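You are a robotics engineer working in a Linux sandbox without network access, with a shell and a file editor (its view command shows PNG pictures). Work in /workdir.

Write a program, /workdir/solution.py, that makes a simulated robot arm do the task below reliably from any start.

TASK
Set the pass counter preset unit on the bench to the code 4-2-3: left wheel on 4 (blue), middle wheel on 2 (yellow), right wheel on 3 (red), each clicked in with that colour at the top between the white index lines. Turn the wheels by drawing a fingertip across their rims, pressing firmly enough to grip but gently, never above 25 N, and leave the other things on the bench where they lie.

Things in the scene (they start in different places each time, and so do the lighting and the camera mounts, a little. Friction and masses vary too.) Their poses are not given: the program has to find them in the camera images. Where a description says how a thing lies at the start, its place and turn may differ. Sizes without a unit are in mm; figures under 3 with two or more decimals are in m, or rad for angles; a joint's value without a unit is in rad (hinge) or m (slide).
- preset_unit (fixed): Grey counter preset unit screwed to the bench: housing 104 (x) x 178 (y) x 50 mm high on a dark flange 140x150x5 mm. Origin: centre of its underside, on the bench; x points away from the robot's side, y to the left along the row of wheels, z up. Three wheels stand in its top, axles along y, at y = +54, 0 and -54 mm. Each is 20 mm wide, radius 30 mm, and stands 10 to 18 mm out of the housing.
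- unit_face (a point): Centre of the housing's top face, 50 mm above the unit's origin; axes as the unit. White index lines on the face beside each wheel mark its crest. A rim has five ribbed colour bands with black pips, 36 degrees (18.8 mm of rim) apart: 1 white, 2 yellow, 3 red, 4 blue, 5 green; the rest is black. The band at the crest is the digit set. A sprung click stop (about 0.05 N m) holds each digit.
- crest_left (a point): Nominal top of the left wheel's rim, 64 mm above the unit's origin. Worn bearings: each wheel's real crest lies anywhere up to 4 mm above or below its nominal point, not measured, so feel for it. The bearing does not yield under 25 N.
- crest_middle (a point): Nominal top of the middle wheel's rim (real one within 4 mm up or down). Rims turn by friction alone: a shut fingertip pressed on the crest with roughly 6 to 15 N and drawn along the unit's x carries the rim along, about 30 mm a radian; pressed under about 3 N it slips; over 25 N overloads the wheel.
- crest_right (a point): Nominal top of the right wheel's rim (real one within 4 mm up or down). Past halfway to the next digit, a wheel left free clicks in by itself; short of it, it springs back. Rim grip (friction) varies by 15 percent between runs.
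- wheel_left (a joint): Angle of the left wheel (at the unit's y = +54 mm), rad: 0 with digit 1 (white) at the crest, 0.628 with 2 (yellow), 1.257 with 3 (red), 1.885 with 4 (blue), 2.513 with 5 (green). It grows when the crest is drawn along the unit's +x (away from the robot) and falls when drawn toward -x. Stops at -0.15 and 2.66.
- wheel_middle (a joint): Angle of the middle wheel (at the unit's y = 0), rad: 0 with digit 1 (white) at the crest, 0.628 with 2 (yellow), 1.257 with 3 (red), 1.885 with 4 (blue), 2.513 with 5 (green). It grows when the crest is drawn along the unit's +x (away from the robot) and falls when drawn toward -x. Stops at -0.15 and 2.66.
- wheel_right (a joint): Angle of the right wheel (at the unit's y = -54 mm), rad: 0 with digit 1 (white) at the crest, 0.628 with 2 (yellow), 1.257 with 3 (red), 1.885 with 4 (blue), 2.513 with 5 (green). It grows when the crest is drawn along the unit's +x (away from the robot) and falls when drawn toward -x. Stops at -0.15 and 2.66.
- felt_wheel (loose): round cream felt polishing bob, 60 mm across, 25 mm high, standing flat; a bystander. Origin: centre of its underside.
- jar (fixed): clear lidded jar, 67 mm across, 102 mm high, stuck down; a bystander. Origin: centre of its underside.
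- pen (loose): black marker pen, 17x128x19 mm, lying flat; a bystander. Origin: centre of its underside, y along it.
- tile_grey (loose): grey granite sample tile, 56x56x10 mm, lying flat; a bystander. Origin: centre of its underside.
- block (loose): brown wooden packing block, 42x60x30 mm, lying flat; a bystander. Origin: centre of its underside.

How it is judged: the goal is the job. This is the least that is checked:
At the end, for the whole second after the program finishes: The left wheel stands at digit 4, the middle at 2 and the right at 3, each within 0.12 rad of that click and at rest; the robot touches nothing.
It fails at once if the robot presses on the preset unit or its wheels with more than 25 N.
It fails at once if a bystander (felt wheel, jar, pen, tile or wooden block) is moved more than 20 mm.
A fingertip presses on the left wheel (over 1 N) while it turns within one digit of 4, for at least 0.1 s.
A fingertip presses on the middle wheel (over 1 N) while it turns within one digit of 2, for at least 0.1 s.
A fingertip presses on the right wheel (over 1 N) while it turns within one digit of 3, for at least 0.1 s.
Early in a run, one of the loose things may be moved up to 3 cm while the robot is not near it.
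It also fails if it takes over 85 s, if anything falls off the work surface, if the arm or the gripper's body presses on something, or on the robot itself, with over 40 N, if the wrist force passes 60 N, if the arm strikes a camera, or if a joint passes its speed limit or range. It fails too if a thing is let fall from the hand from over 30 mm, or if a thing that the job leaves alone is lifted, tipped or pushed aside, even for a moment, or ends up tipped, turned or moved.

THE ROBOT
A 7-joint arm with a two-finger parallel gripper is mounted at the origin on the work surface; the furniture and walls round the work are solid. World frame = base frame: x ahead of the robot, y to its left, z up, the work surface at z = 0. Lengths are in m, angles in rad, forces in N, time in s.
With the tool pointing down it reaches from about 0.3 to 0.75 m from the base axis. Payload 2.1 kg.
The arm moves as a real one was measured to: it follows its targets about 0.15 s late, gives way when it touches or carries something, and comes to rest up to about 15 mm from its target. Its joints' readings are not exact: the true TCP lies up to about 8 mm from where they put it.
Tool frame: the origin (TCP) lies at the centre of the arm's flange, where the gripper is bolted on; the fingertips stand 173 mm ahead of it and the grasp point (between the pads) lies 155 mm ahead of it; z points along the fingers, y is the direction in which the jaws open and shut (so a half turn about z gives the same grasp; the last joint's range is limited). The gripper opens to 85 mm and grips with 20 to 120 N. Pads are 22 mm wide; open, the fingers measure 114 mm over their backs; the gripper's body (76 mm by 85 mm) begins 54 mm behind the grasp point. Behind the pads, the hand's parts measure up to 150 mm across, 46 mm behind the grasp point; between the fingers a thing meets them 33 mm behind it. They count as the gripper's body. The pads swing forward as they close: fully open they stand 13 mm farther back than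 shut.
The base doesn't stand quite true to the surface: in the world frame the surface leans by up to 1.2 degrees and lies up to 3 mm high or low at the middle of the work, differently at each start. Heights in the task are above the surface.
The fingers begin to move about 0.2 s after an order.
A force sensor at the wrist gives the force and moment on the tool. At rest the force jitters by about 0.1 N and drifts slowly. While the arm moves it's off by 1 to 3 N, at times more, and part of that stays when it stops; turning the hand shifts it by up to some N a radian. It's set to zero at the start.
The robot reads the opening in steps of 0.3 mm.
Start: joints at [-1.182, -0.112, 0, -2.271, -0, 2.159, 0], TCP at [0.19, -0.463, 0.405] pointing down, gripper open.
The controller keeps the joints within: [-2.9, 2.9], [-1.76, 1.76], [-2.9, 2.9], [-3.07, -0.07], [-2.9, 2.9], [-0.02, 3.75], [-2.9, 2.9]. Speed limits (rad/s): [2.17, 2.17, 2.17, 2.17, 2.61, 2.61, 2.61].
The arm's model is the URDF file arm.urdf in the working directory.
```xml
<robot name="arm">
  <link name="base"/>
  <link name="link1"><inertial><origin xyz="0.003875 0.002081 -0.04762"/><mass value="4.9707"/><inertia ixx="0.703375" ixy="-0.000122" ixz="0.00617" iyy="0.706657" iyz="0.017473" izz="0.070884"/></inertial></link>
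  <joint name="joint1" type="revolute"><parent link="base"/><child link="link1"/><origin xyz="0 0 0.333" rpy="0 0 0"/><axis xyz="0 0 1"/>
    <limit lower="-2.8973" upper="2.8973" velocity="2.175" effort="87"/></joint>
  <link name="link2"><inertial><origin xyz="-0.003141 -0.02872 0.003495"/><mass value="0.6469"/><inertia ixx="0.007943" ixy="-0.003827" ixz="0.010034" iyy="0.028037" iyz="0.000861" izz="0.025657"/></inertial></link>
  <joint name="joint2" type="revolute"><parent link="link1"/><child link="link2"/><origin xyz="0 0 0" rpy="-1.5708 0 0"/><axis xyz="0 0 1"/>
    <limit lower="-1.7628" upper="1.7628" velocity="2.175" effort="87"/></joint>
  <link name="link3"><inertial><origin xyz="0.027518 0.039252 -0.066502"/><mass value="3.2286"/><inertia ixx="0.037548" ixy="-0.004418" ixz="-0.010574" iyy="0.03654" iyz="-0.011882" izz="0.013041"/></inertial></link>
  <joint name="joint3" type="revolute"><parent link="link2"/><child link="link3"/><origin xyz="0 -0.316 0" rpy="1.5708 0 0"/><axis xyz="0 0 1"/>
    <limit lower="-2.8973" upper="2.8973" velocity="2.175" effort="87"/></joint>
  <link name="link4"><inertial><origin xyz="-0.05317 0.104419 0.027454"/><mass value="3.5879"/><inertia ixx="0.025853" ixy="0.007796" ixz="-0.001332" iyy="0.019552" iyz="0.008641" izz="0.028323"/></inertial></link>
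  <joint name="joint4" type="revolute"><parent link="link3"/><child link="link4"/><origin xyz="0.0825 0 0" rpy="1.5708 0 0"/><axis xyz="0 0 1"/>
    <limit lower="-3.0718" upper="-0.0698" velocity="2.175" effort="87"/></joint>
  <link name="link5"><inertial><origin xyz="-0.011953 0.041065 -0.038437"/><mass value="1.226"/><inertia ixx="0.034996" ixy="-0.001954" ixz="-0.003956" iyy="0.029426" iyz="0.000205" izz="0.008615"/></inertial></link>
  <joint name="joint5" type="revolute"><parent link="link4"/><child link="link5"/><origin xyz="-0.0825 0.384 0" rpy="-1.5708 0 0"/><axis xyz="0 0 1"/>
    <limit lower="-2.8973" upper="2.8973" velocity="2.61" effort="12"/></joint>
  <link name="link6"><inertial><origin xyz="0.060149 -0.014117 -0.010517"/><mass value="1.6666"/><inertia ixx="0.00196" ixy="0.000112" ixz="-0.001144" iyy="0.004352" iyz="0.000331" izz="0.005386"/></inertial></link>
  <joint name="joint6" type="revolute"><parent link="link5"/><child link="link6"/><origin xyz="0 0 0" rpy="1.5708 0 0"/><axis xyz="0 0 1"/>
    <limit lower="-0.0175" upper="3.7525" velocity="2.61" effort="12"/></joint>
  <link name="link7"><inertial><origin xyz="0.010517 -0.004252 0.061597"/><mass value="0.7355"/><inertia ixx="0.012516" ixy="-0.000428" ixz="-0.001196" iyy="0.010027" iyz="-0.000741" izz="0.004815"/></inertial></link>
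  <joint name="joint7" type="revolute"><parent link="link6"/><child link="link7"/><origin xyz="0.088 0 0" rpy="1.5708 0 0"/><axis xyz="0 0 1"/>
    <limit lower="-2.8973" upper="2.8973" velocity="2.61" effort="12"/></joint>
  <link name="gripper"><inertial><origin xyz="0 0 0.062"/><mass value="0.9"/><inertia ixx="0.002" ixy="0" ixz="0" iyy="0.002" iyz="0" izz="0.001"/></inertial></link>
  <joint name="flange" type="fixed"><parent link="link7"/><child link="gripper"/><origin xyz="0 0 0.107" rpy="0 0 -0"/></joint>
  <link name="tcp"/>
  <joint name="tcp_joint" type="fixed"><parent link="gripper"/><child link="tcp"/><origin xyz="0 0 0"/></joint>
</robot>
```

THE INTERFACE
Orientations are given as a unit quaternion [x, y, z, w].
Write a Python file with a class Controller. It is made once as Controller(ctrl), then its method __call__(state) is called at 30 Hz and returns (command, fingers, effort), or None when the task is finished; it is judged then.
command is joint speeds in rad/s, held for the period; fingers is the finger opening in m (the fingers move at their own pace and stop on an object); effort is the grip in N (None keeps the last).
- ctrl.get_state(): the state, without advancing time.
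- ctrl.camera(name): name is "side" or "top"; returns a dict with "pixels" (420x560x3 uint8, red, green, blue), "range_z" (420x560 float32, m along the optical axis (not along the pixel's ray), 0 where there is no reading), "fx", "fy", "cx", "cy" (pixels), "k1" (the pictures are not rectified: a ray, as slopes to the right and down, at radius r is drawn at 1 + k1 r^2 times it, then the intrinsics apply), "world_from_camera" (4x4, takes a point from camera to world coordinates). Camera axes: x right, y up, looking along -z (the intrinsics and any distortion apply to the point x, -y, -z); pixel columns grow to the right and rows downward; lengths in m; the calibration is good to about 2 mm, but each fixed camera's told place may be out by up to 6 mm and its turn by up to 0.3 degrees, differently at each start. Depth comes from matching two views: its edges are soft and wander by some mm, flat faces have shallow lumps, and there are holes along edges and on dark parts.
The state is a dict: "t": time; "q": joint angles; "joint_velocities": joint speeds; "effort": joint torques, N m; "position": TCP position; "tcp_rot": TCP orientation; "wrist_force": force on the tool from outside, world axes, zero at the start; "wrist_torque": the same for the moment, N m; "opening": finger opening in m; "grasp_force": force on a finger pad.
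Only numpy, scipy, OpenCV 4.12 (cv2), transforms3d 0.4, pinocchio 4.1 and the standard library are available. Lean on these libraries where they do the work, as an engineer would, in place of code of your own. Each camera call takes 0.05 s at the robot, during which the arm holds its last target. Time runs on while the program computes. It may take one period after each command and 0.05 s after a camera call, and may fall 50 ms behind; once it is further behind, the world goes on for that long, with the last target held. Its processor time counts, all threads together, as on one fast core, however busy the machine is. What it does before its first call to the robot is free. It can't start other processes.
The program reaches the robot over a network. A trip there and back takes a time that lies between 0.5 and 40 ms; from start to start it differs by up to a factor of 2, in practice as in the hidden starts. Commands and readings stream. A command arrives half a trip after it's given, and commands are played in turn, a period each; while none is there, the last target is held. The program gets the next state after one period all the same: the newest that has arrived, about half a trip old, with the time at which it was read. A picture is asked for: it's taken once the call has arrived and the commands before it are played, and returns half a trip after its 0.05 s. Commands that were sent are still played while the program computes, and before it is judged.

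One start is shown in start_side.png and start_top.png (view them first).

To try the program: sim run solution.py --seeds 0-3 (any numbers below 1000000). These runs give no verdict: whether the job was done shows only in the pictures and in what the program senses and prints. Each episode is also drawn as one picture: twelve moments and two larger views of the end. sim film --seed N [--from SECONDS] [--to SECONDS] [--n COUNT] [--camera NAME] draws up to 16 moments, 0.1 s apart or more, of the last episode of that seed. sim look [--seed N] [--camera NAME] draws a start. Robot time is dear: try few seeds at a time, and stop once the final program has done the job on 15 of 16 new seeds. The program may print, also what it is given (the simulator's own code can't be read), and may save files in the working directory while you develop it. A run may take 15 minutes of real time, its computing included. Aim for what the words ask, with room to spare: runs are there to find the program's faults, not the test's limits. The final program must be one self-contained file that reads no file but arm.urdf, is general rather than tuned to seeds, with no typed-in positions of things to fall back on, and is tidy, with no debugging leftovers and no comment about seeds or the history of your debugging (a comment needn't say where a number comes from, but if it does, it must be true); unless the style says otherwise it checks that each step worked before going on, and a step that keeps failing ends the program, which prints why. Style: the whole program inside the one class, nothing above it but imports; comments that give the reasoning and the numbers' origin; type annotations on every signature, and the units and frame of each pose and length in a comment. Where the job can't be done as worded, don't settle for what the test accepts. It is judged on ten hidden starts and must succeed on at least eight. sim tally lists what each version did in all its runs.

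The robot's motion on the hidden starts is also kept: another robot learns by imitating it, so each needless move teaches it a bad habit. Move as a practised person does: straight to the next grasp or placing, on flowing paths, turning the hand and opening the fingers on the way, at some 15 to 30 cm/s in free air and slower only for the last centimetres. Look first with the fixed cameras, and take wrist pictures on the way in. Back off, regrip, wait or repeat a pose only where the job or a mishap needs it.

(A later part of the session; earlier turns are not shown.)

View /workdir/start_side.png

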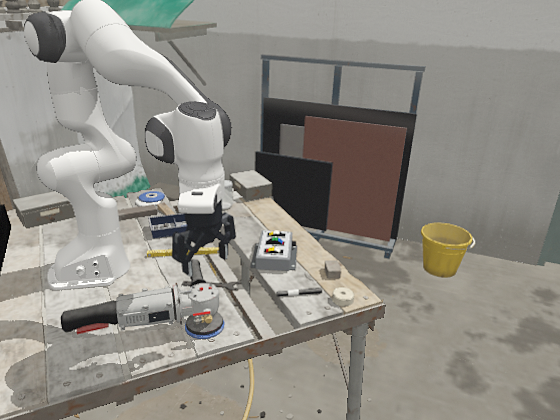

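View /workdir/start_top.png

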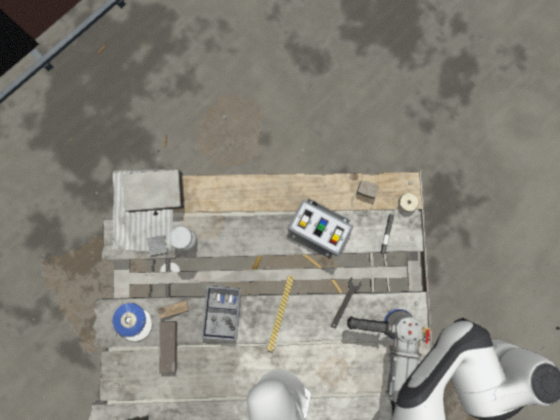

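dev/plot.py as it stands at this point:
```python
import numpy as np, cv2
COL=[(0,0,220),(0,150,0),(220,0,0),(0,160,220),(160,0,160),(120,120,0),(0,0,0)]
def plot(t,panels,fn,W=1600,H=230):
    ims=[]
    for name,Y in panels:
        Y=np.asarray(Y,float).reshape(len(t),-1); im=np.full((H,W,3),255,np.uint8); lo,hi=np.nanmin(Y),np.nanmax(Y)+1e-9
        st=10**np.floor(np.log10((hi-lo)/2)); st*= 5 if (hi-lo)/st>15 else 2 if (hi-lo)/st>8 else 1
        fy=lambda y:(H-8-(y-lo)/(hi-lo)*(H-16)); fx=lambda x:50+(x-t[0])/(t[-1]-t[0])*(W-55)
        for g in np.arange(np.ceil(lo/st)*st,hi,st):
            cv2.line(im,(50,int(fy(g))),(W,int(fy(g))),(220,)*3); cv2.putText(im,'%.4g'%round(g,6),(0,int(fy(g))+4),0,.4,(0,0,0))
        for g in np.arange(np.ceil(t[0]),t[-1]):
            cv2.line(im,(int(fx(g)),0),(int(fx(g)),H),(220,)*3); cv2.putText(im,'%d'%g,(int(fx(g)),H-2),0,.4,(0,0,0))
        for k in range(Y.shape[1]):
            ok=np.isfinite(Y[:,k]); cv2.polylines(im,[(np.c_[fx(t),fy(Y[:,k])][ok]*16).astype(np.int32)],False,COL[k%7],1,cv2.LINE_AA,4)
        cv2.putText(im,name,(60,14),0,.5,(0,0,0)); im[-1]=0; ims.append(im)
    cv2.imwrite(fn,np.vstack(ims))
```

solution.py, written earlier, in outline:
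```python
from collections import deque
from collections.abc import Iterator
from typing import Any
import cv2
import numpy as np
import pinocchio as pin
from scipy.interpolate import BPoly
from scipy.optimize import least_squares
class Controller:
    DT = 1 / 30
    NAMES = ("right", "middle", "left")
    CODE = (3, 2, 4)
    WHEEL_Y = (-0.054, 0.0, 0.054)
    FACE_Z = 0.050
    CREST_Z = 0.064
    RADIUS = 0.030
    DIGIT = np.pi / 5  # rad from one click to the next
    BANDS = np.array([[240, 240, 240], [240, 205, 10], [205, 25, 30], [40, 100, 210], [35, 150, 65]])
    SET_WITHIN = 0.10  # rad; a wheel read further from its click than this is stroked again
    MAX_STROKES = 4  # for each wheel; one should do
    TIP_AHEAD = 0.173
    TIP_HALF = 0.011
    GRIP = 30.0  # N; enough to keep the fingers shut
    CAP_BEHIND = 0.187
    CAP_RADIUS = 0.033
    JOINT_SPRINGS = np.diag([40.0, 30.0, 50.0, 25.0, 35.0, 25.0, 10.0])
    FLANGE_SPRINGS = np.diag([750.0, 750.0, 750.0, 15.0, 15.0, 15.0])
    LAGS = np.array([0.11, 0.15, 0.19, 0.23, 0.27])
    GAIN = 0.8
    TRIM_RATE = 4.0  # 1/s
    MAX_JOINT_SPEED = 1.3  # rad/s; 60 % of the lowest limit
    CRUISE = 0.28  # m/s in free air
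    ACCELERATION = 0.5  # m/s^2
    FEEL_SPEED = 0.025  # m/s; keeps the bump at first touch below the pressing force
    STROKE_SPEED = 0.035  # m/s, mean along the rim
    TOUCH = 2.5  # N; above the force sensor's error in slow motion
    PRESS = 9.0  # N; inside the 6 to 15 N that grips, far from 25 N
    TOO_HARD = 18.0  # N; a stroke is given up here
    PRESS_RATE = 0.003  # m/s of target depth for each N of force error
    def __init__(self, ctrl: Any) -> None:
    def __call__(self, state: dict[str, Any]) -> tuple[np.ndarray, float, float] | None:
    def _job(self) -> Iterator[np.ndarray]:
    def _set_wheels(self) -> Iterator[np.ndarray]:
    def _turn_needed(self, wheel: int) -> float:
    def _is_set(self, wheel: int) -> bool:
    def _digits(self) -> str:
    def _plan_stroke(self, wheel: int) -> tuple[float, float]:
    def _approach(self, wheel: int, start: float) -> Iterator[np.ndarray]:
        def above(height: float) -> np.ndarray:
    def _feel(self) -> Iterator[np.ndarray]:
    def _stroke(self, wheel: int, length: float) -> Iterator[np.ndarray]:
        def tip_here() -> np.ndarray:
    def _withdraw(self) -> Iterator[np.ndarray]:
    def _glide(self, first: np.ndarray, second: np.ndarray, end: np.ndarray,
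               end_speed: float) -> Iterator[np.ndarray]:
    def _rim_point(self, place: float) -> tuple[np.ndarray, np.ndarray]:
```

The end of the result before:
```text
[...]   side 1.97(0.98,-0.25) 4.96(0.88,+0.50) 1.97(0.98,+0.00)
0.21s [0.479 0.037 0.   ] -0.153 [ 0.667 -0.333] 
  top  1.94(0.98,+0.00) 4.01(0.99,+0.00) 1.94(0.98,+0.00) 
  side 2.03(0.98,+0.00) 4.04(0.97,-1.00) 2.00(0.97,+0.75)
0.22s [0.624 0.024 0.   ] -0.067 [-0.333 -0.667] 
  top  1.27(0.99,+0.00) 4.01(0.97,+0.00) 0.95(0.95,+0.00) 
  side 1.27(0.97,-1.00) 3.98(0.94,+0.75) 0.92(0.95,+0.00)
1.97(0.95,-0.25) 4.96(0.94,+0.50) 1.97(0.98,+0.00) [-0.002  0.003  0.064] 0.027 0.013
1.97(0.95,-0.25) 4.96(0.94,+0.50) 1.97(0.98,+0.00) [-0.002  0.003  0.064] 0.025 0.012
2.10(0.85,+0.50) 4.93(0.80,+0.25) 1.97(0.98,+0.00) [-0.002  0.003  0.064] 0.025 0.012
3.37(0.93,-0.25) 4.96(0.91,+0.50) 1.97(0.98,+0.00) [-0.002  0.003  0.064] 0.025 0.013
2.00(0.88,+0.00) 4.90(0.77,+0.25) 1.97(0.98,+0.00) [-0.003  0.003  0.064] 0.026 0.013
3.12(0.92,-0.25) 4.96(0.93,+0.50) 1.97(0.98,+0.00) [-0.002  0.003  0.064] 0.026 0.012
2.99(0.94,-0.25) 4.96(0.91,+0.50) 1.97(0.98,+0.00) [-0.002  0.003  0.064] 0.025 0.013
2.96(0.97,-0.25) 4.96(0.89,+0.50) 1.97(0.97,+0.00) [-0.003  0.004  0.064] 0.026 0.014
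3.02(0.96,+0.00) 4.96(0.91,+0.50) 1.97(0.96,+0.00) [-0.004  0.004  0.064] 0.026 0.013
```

```bash
cd /workdir; cat > dev/osim.py <<'E'
"""Offline stand-in: impedance arm with joint friction, flat tip on detented wheels."""
import sys,pickle; sys.path.insert(0,'.'); sys.path.insert(0,'dev')
import numpy as np, pinocchio as pin
from plot import plot
np.set_printoptions(precision=3,suppress=True,linewidth=160)
KQ=np.array([40,30,50,25,35,25,10.]);DQ=np.array([4,6,5,5,3,2,1.]);KX=np.array([750]*3+[15.]*3);DX=np.array([37]*3+[2.]*3)
Q0=np.array([-1.182,-.112,0,-2.271,0,2.159,0]);H=1/1200;R=.03
class Sim:
    def __init__(s,origin,yaw,ang,dz,err,delay=.075,fs=1.,mu=.6,seed=0):
        s.m=pin.buildModelFromUrdf('arm.urdf'); s.m.armature[:]=.1; s.d=s.m.createData(); s.f=s.m.getFrameId('tcp')
        s.q=Q0.copy(); s.v=np.zeros(7); s.t=0; s.T=[0.]; s.QT=[Q0.copy()]; s.z=np.zeros(7); s.delay=delay
        s.fr=np.array([1.,1.65,.9,.75,.8,.85,.36])*fs; s.b=np.array([-.6,-1,-.4,.65,0,.05,0])
        s.U=pin.rpy.rpyToMatrix(0,0,yaw); s.O=np.array(origin)+s.U@err; s.th=np.array(ang,float); s.w=np.zeros(3); s.zw=np.zeros(3); s.dz=dz; s.mu=mu
        s.br=np.zeros(2); s.F=np.zeros(3); s.Ff=np.zeros(3); s.peak=0; s.rng=np.random.default_rng(seed); s.clear=1; s.slip=0; s.p=np.zeros(3)
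    def tick(s,vel,n=40):
        s.T.append(s.t+n*H); s.QT.append(s.QT[-1]+vel*n*H); T=np.array(s.T[-8:]); QT=np.array(s.QT[-8:])
        tt=s.t+np.arange(n)*H-s.delay; qts=np.array([np.interp(tt,T,QT[:,j]) for j in range(7)]).T
        Mi=np.linalg.inv(pin.crba(s.m,s.d,s.q))
        for i in range(n):
            J=pin.computeFrameJacobian(s.m,s.d,s.q,s.f,pin.LOCAL_WORLD_ALIGNED); M=pin.updateFramePlacement(s.m,s.d,s.f); a=M.rotation[:,2]*.173
            e=qts[i]-s.q; tau=KQ*e-DQ*s.v+J.T@(KX*(J@e)-DX*(J@s.v))-s.b
            s.z=np.clip(s.z+8000*s.v*H,-s.fr,s.fr); tau-=np.clip(s.z+30*s.v,-s.fr,s.fr)
            p=s.U.T@(M.translation+a-s.O); s.p=p; F=np.zeros(3); tw=np.zeros(3)
            if p[2]<.075:
                Jt=J[:3]-pin.skew(a)@J[3:]; pv=s.U.T@(Jt@s.v); k=int(np.clip(round(p[1]/.054),-1,1))+1; s.clear=min(s.clear,p[2]-.05)
                fl=min(max(p[0],-.011),.011); x,z=p[0]-fl,p[2]-.034-s.dz[k]; r=np.hypot(x,z)
                if r<R and abs(p[1]-(k-1)*.054)<.016:
                    nn=np.array([x/r,0,z/r]); t=np.array([z/r,0,-x/r]); fn=max(0,25000*(R-r)-250*pv@nn)
                    rv=np.array([pv@t-s.w[k]*R,pv[1]]); s.br+=rv*H*10000; ft=s.br+30*rv; L=s.mu*fn
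                    if np.hypot(*s.br)>L: s.br*=L/np.hypot(*s.br); s.slip+=abs(rv[0])*H
                    if np.hypot(*ft)>L: ft*=L/np.hypot(*ft)
                    F=nn*fn-t*ft[0]-np.array([0,ft[1],0]); tw[k]=ft[0]*R
                else: s.br[:]=0
                if p[2]<.05: F[2]+=25000*(.05-p[2])
                F=s.U@F; tau+=Jt.T@F
            d=(s.th+np.pi/10)%(np.pi/5)-np.pi/10; tw+=-.05*np.clip(d/.01,-1,1)*(1-abs(d)/(np.pi/10))-5*(s.th-np.clip(s.th,-.15,2.66))
            s.zw=np.clip(s.zw+5*s.w*H,-.02,.02); s.w+=(tw-s.zw-.004*s.w)/1e-4*H; s.th+=s.w*H
            s.v=s.v+Mi@tau*H; s.q=s.q+s.v*H; s.Ff+=(F-s.Ff)*H/.02; s.peak=max(s.peak,np.linalg.norm(s.Ff))
        s.t+=n*H
    def state(s): return dict(t=s.t,q=s.q.copy(),wrist_force=s.Ff+[-2,-1,.5]+s.rng.normal(size=3)*.3,opening=0.)
def episode(seed,fn=None,C=None,**kw):
    from solution import Controller
    r=np.random.default_rng(seed); O=[r.uniform(.46,.64),r.uniform(-.07,.07),0]; yaw=r.uniform(-.45,.45)
    ang=np.array([r.choice([0,.628,.25]),r.choice([2.513,2.513,1.885,2.1]),r.choice([0,0,.628])])
    s=Sim(O,yaw,ang,r.uniform(-.004,.004,3),r.uniform(-1,1,3)*[.005,.005,.011],delay=r.uniform(.06,.11),fs=r.uniform(.7,1.3),seed=seed)
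    class K(Controller):
        n=0
        def gap(k): [s.tick(np.zeros(7)) for _ in range(3)]
        def _survey(k): k.origin=np.array(O); k.axes=s.U; k.angles=s.th.copy()
        def _sight_wrist(k): k.gap()
        def _check(k,ws): k.gap(); k.angles[ws]=s.th[ws]
        def _stroke(k,w,l):
            k.n+=1; yield from super()._stroke(w,l); k.ends.append(round(-(k.CODE[w]-1)*k.DIGIT+s.th[w],2))
    for a,b in kw.items(): setattr(K,a,b)
    k=K(None); k.ends=[]; L=[]
    while s.t<60:
        o=k(s.state())
        if o is None: break
        L.append(np.r_[s.t,s.p*1e3,s.U.T@(k.point-s.O)*1e3,s.U.T@s.Ff,s.th,k.trim*1e3,o[0]]); s.tick(o[0])
    L=np.array(L)
    if fn:
        L=L[L[:,0]>2.3]; plot(L[:,0],[('xy',L[:,[1,2,4,5]]),('z',np.minimum(L[:,[3,6]],100)),('F',np.c_[L[:,7:10],np.linalg.norm(L[:,7:10],axis=1)]),('th',L[:,10:13]),('trim',L[:,13:16]),('cmd',L[:,16:])],fn)
    return 'seed %d t %.1f strokes %d peak %.1f clear %.1f slip %.1f ends %s err %s xerr %.1f'%(seed,s.t,k.n,s.peak,s.clear*1e3,s.slip*1e3,np.array(k.ends),s.th-[1.257,.628,1.885],(k.crest[0]-(s.U.T@(s.O-O))[0])*1e3)
if __name__=='__main__':
    if sys.argv[1]=='replay':
        log,pics,pose=pickle.load(open('data/id_569.pkl','rb')); s=Sim([pose[0],pose[1],0],0,[.628,0,0],np.zeros(3),np.array([-.005,0,.010])); L=[]; qp=Q0
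        for i,l in enumerate(log):
            while s.t<l['t']-.02: s.tick(np.zeros(7))
            L.append(np.r_[s.p+s.O-l['pt'],l['tip']-l['pt'],s.Ff,l['wrist_force']]); s.tick((l['qt']-qp)*30); qp=l['qt']
        L=np.array(L); t=np.array([l['t'] for l in log]); m=t>3; L=L[m]
        plot(t[m],[('ex',L[:,[0,3]]*1e3),('ey',L[:,[1,4]]*1e3),('ez',L[:,[2,5]]*1e3),('fx',L[:,[6,9]]+[0,2.4]),('fz',L[:,[8,11]])],'pics/p.png')
    elif sys.argv[1]=='one': print(episode(int(sys.argv[2]),'pics/q.png'))
    else:
        from multiprocessing import Pool; from functools import partial
        kw=eval('dict(%s)'%(sys.argv[2] if len(sys.argv)>2 else ''))
        for x in Pool(4).map(partial(episode,**kw),range(int(sys.argv[1]))): print(x)
E
export OMP_NUM_THREADS=1; python dev/osim.py replay; python dev/osim.py one 0; time python dev/osim.py 12
```

View /workdir/pics/p.png

View /workdir/pics/q.png

```text
Code set; wheels read, left to right: 4.01, 2.00, 3.00
seed 0 t 15.2 strokes 3 peak 13.2 clear 5.8 slip 3.7 ends [0.   0.   0.02] err [0.002 0.002 0.004] xerr -0.1
Code set; wheels read, left to right: 4.00, 2.00, 3.00
Stroke on the right wheel given up: the force rose too high.
Code set; wheels read, left to right: 4.00, 2.00, 3.00
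Code set; wheels read, left to right: 4.01, 2.00, 3.00
Code set; wheels read, left to right: 4.01, 2.00, 3.00
Code set; wheels read, left to right: 4.01, 2.00, 2.99
Code set; wheels read, left to right: 4.00, 2.00, 3.01
Code set; wheels read, left to right: 4.00, 2.00, 3.01
Code set; wheels read, left to right: 4.01, 2.00, 3.01
Code set; wheels read, left to right: 4.00, 2.00, 3.01
Code set; wheels read, left to right: 4.00, 2.00, 3.00
Code set; wheels read, left to right: 4.00, 2.00, 3.00
multiprocessing.pool.RemoteTraceback: 
"""
Traceback (most recent call last):
  File "/workdir/dev/osim.py", line 57, in episode
    o=k(s.state())
  File "/workdir/solution.py", line 101, in __call__
    command = next(self.job, None)
  File "/workdir/solution.py", line 113, in _job
    yield from self._set_wheels()
  File "/workdir/solution.py", line 146, in _set_wheels
    yield from self._stroke(wheel, length)
  File "/workdir/dev/osim.py", line 53, in _stroke
    k.n+=1; yield from super()._stroke(w,l); k.ends.append(round(-(k.CODE[w]-1)*k.DIGIT+s.th[w],2))
            ^^^^^^^^^^^^^^^^^^^^^^^^^^^^^^^
  File "/workdir/solution.py", line 250, in _stroke
    self.leave = normal
                 ^^^^^^
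UnboundLocalError: cannot access local variable 'normal' where it is not associated with a value
"""

The above exception was the direct cause of the following exception:

Traceback (most recent call last):
  File "/workdir/dev/osim.py", line 76, in <module>
    for x in Pool(4).map(partial(episode,**kw),range(int(sys.argv[1]))): print(x)
             ~~~~~~~~~~~^^^^^^^^^^^^^^^^^^^^^^^^^^^^^^^^^^^^^^^^^^^^^^^
UnboundLocalError: cannot access local variable 'normal' where it is not associated with a value

real	0m8.393s
user	0m29.910s
sys	0m0.775s
```

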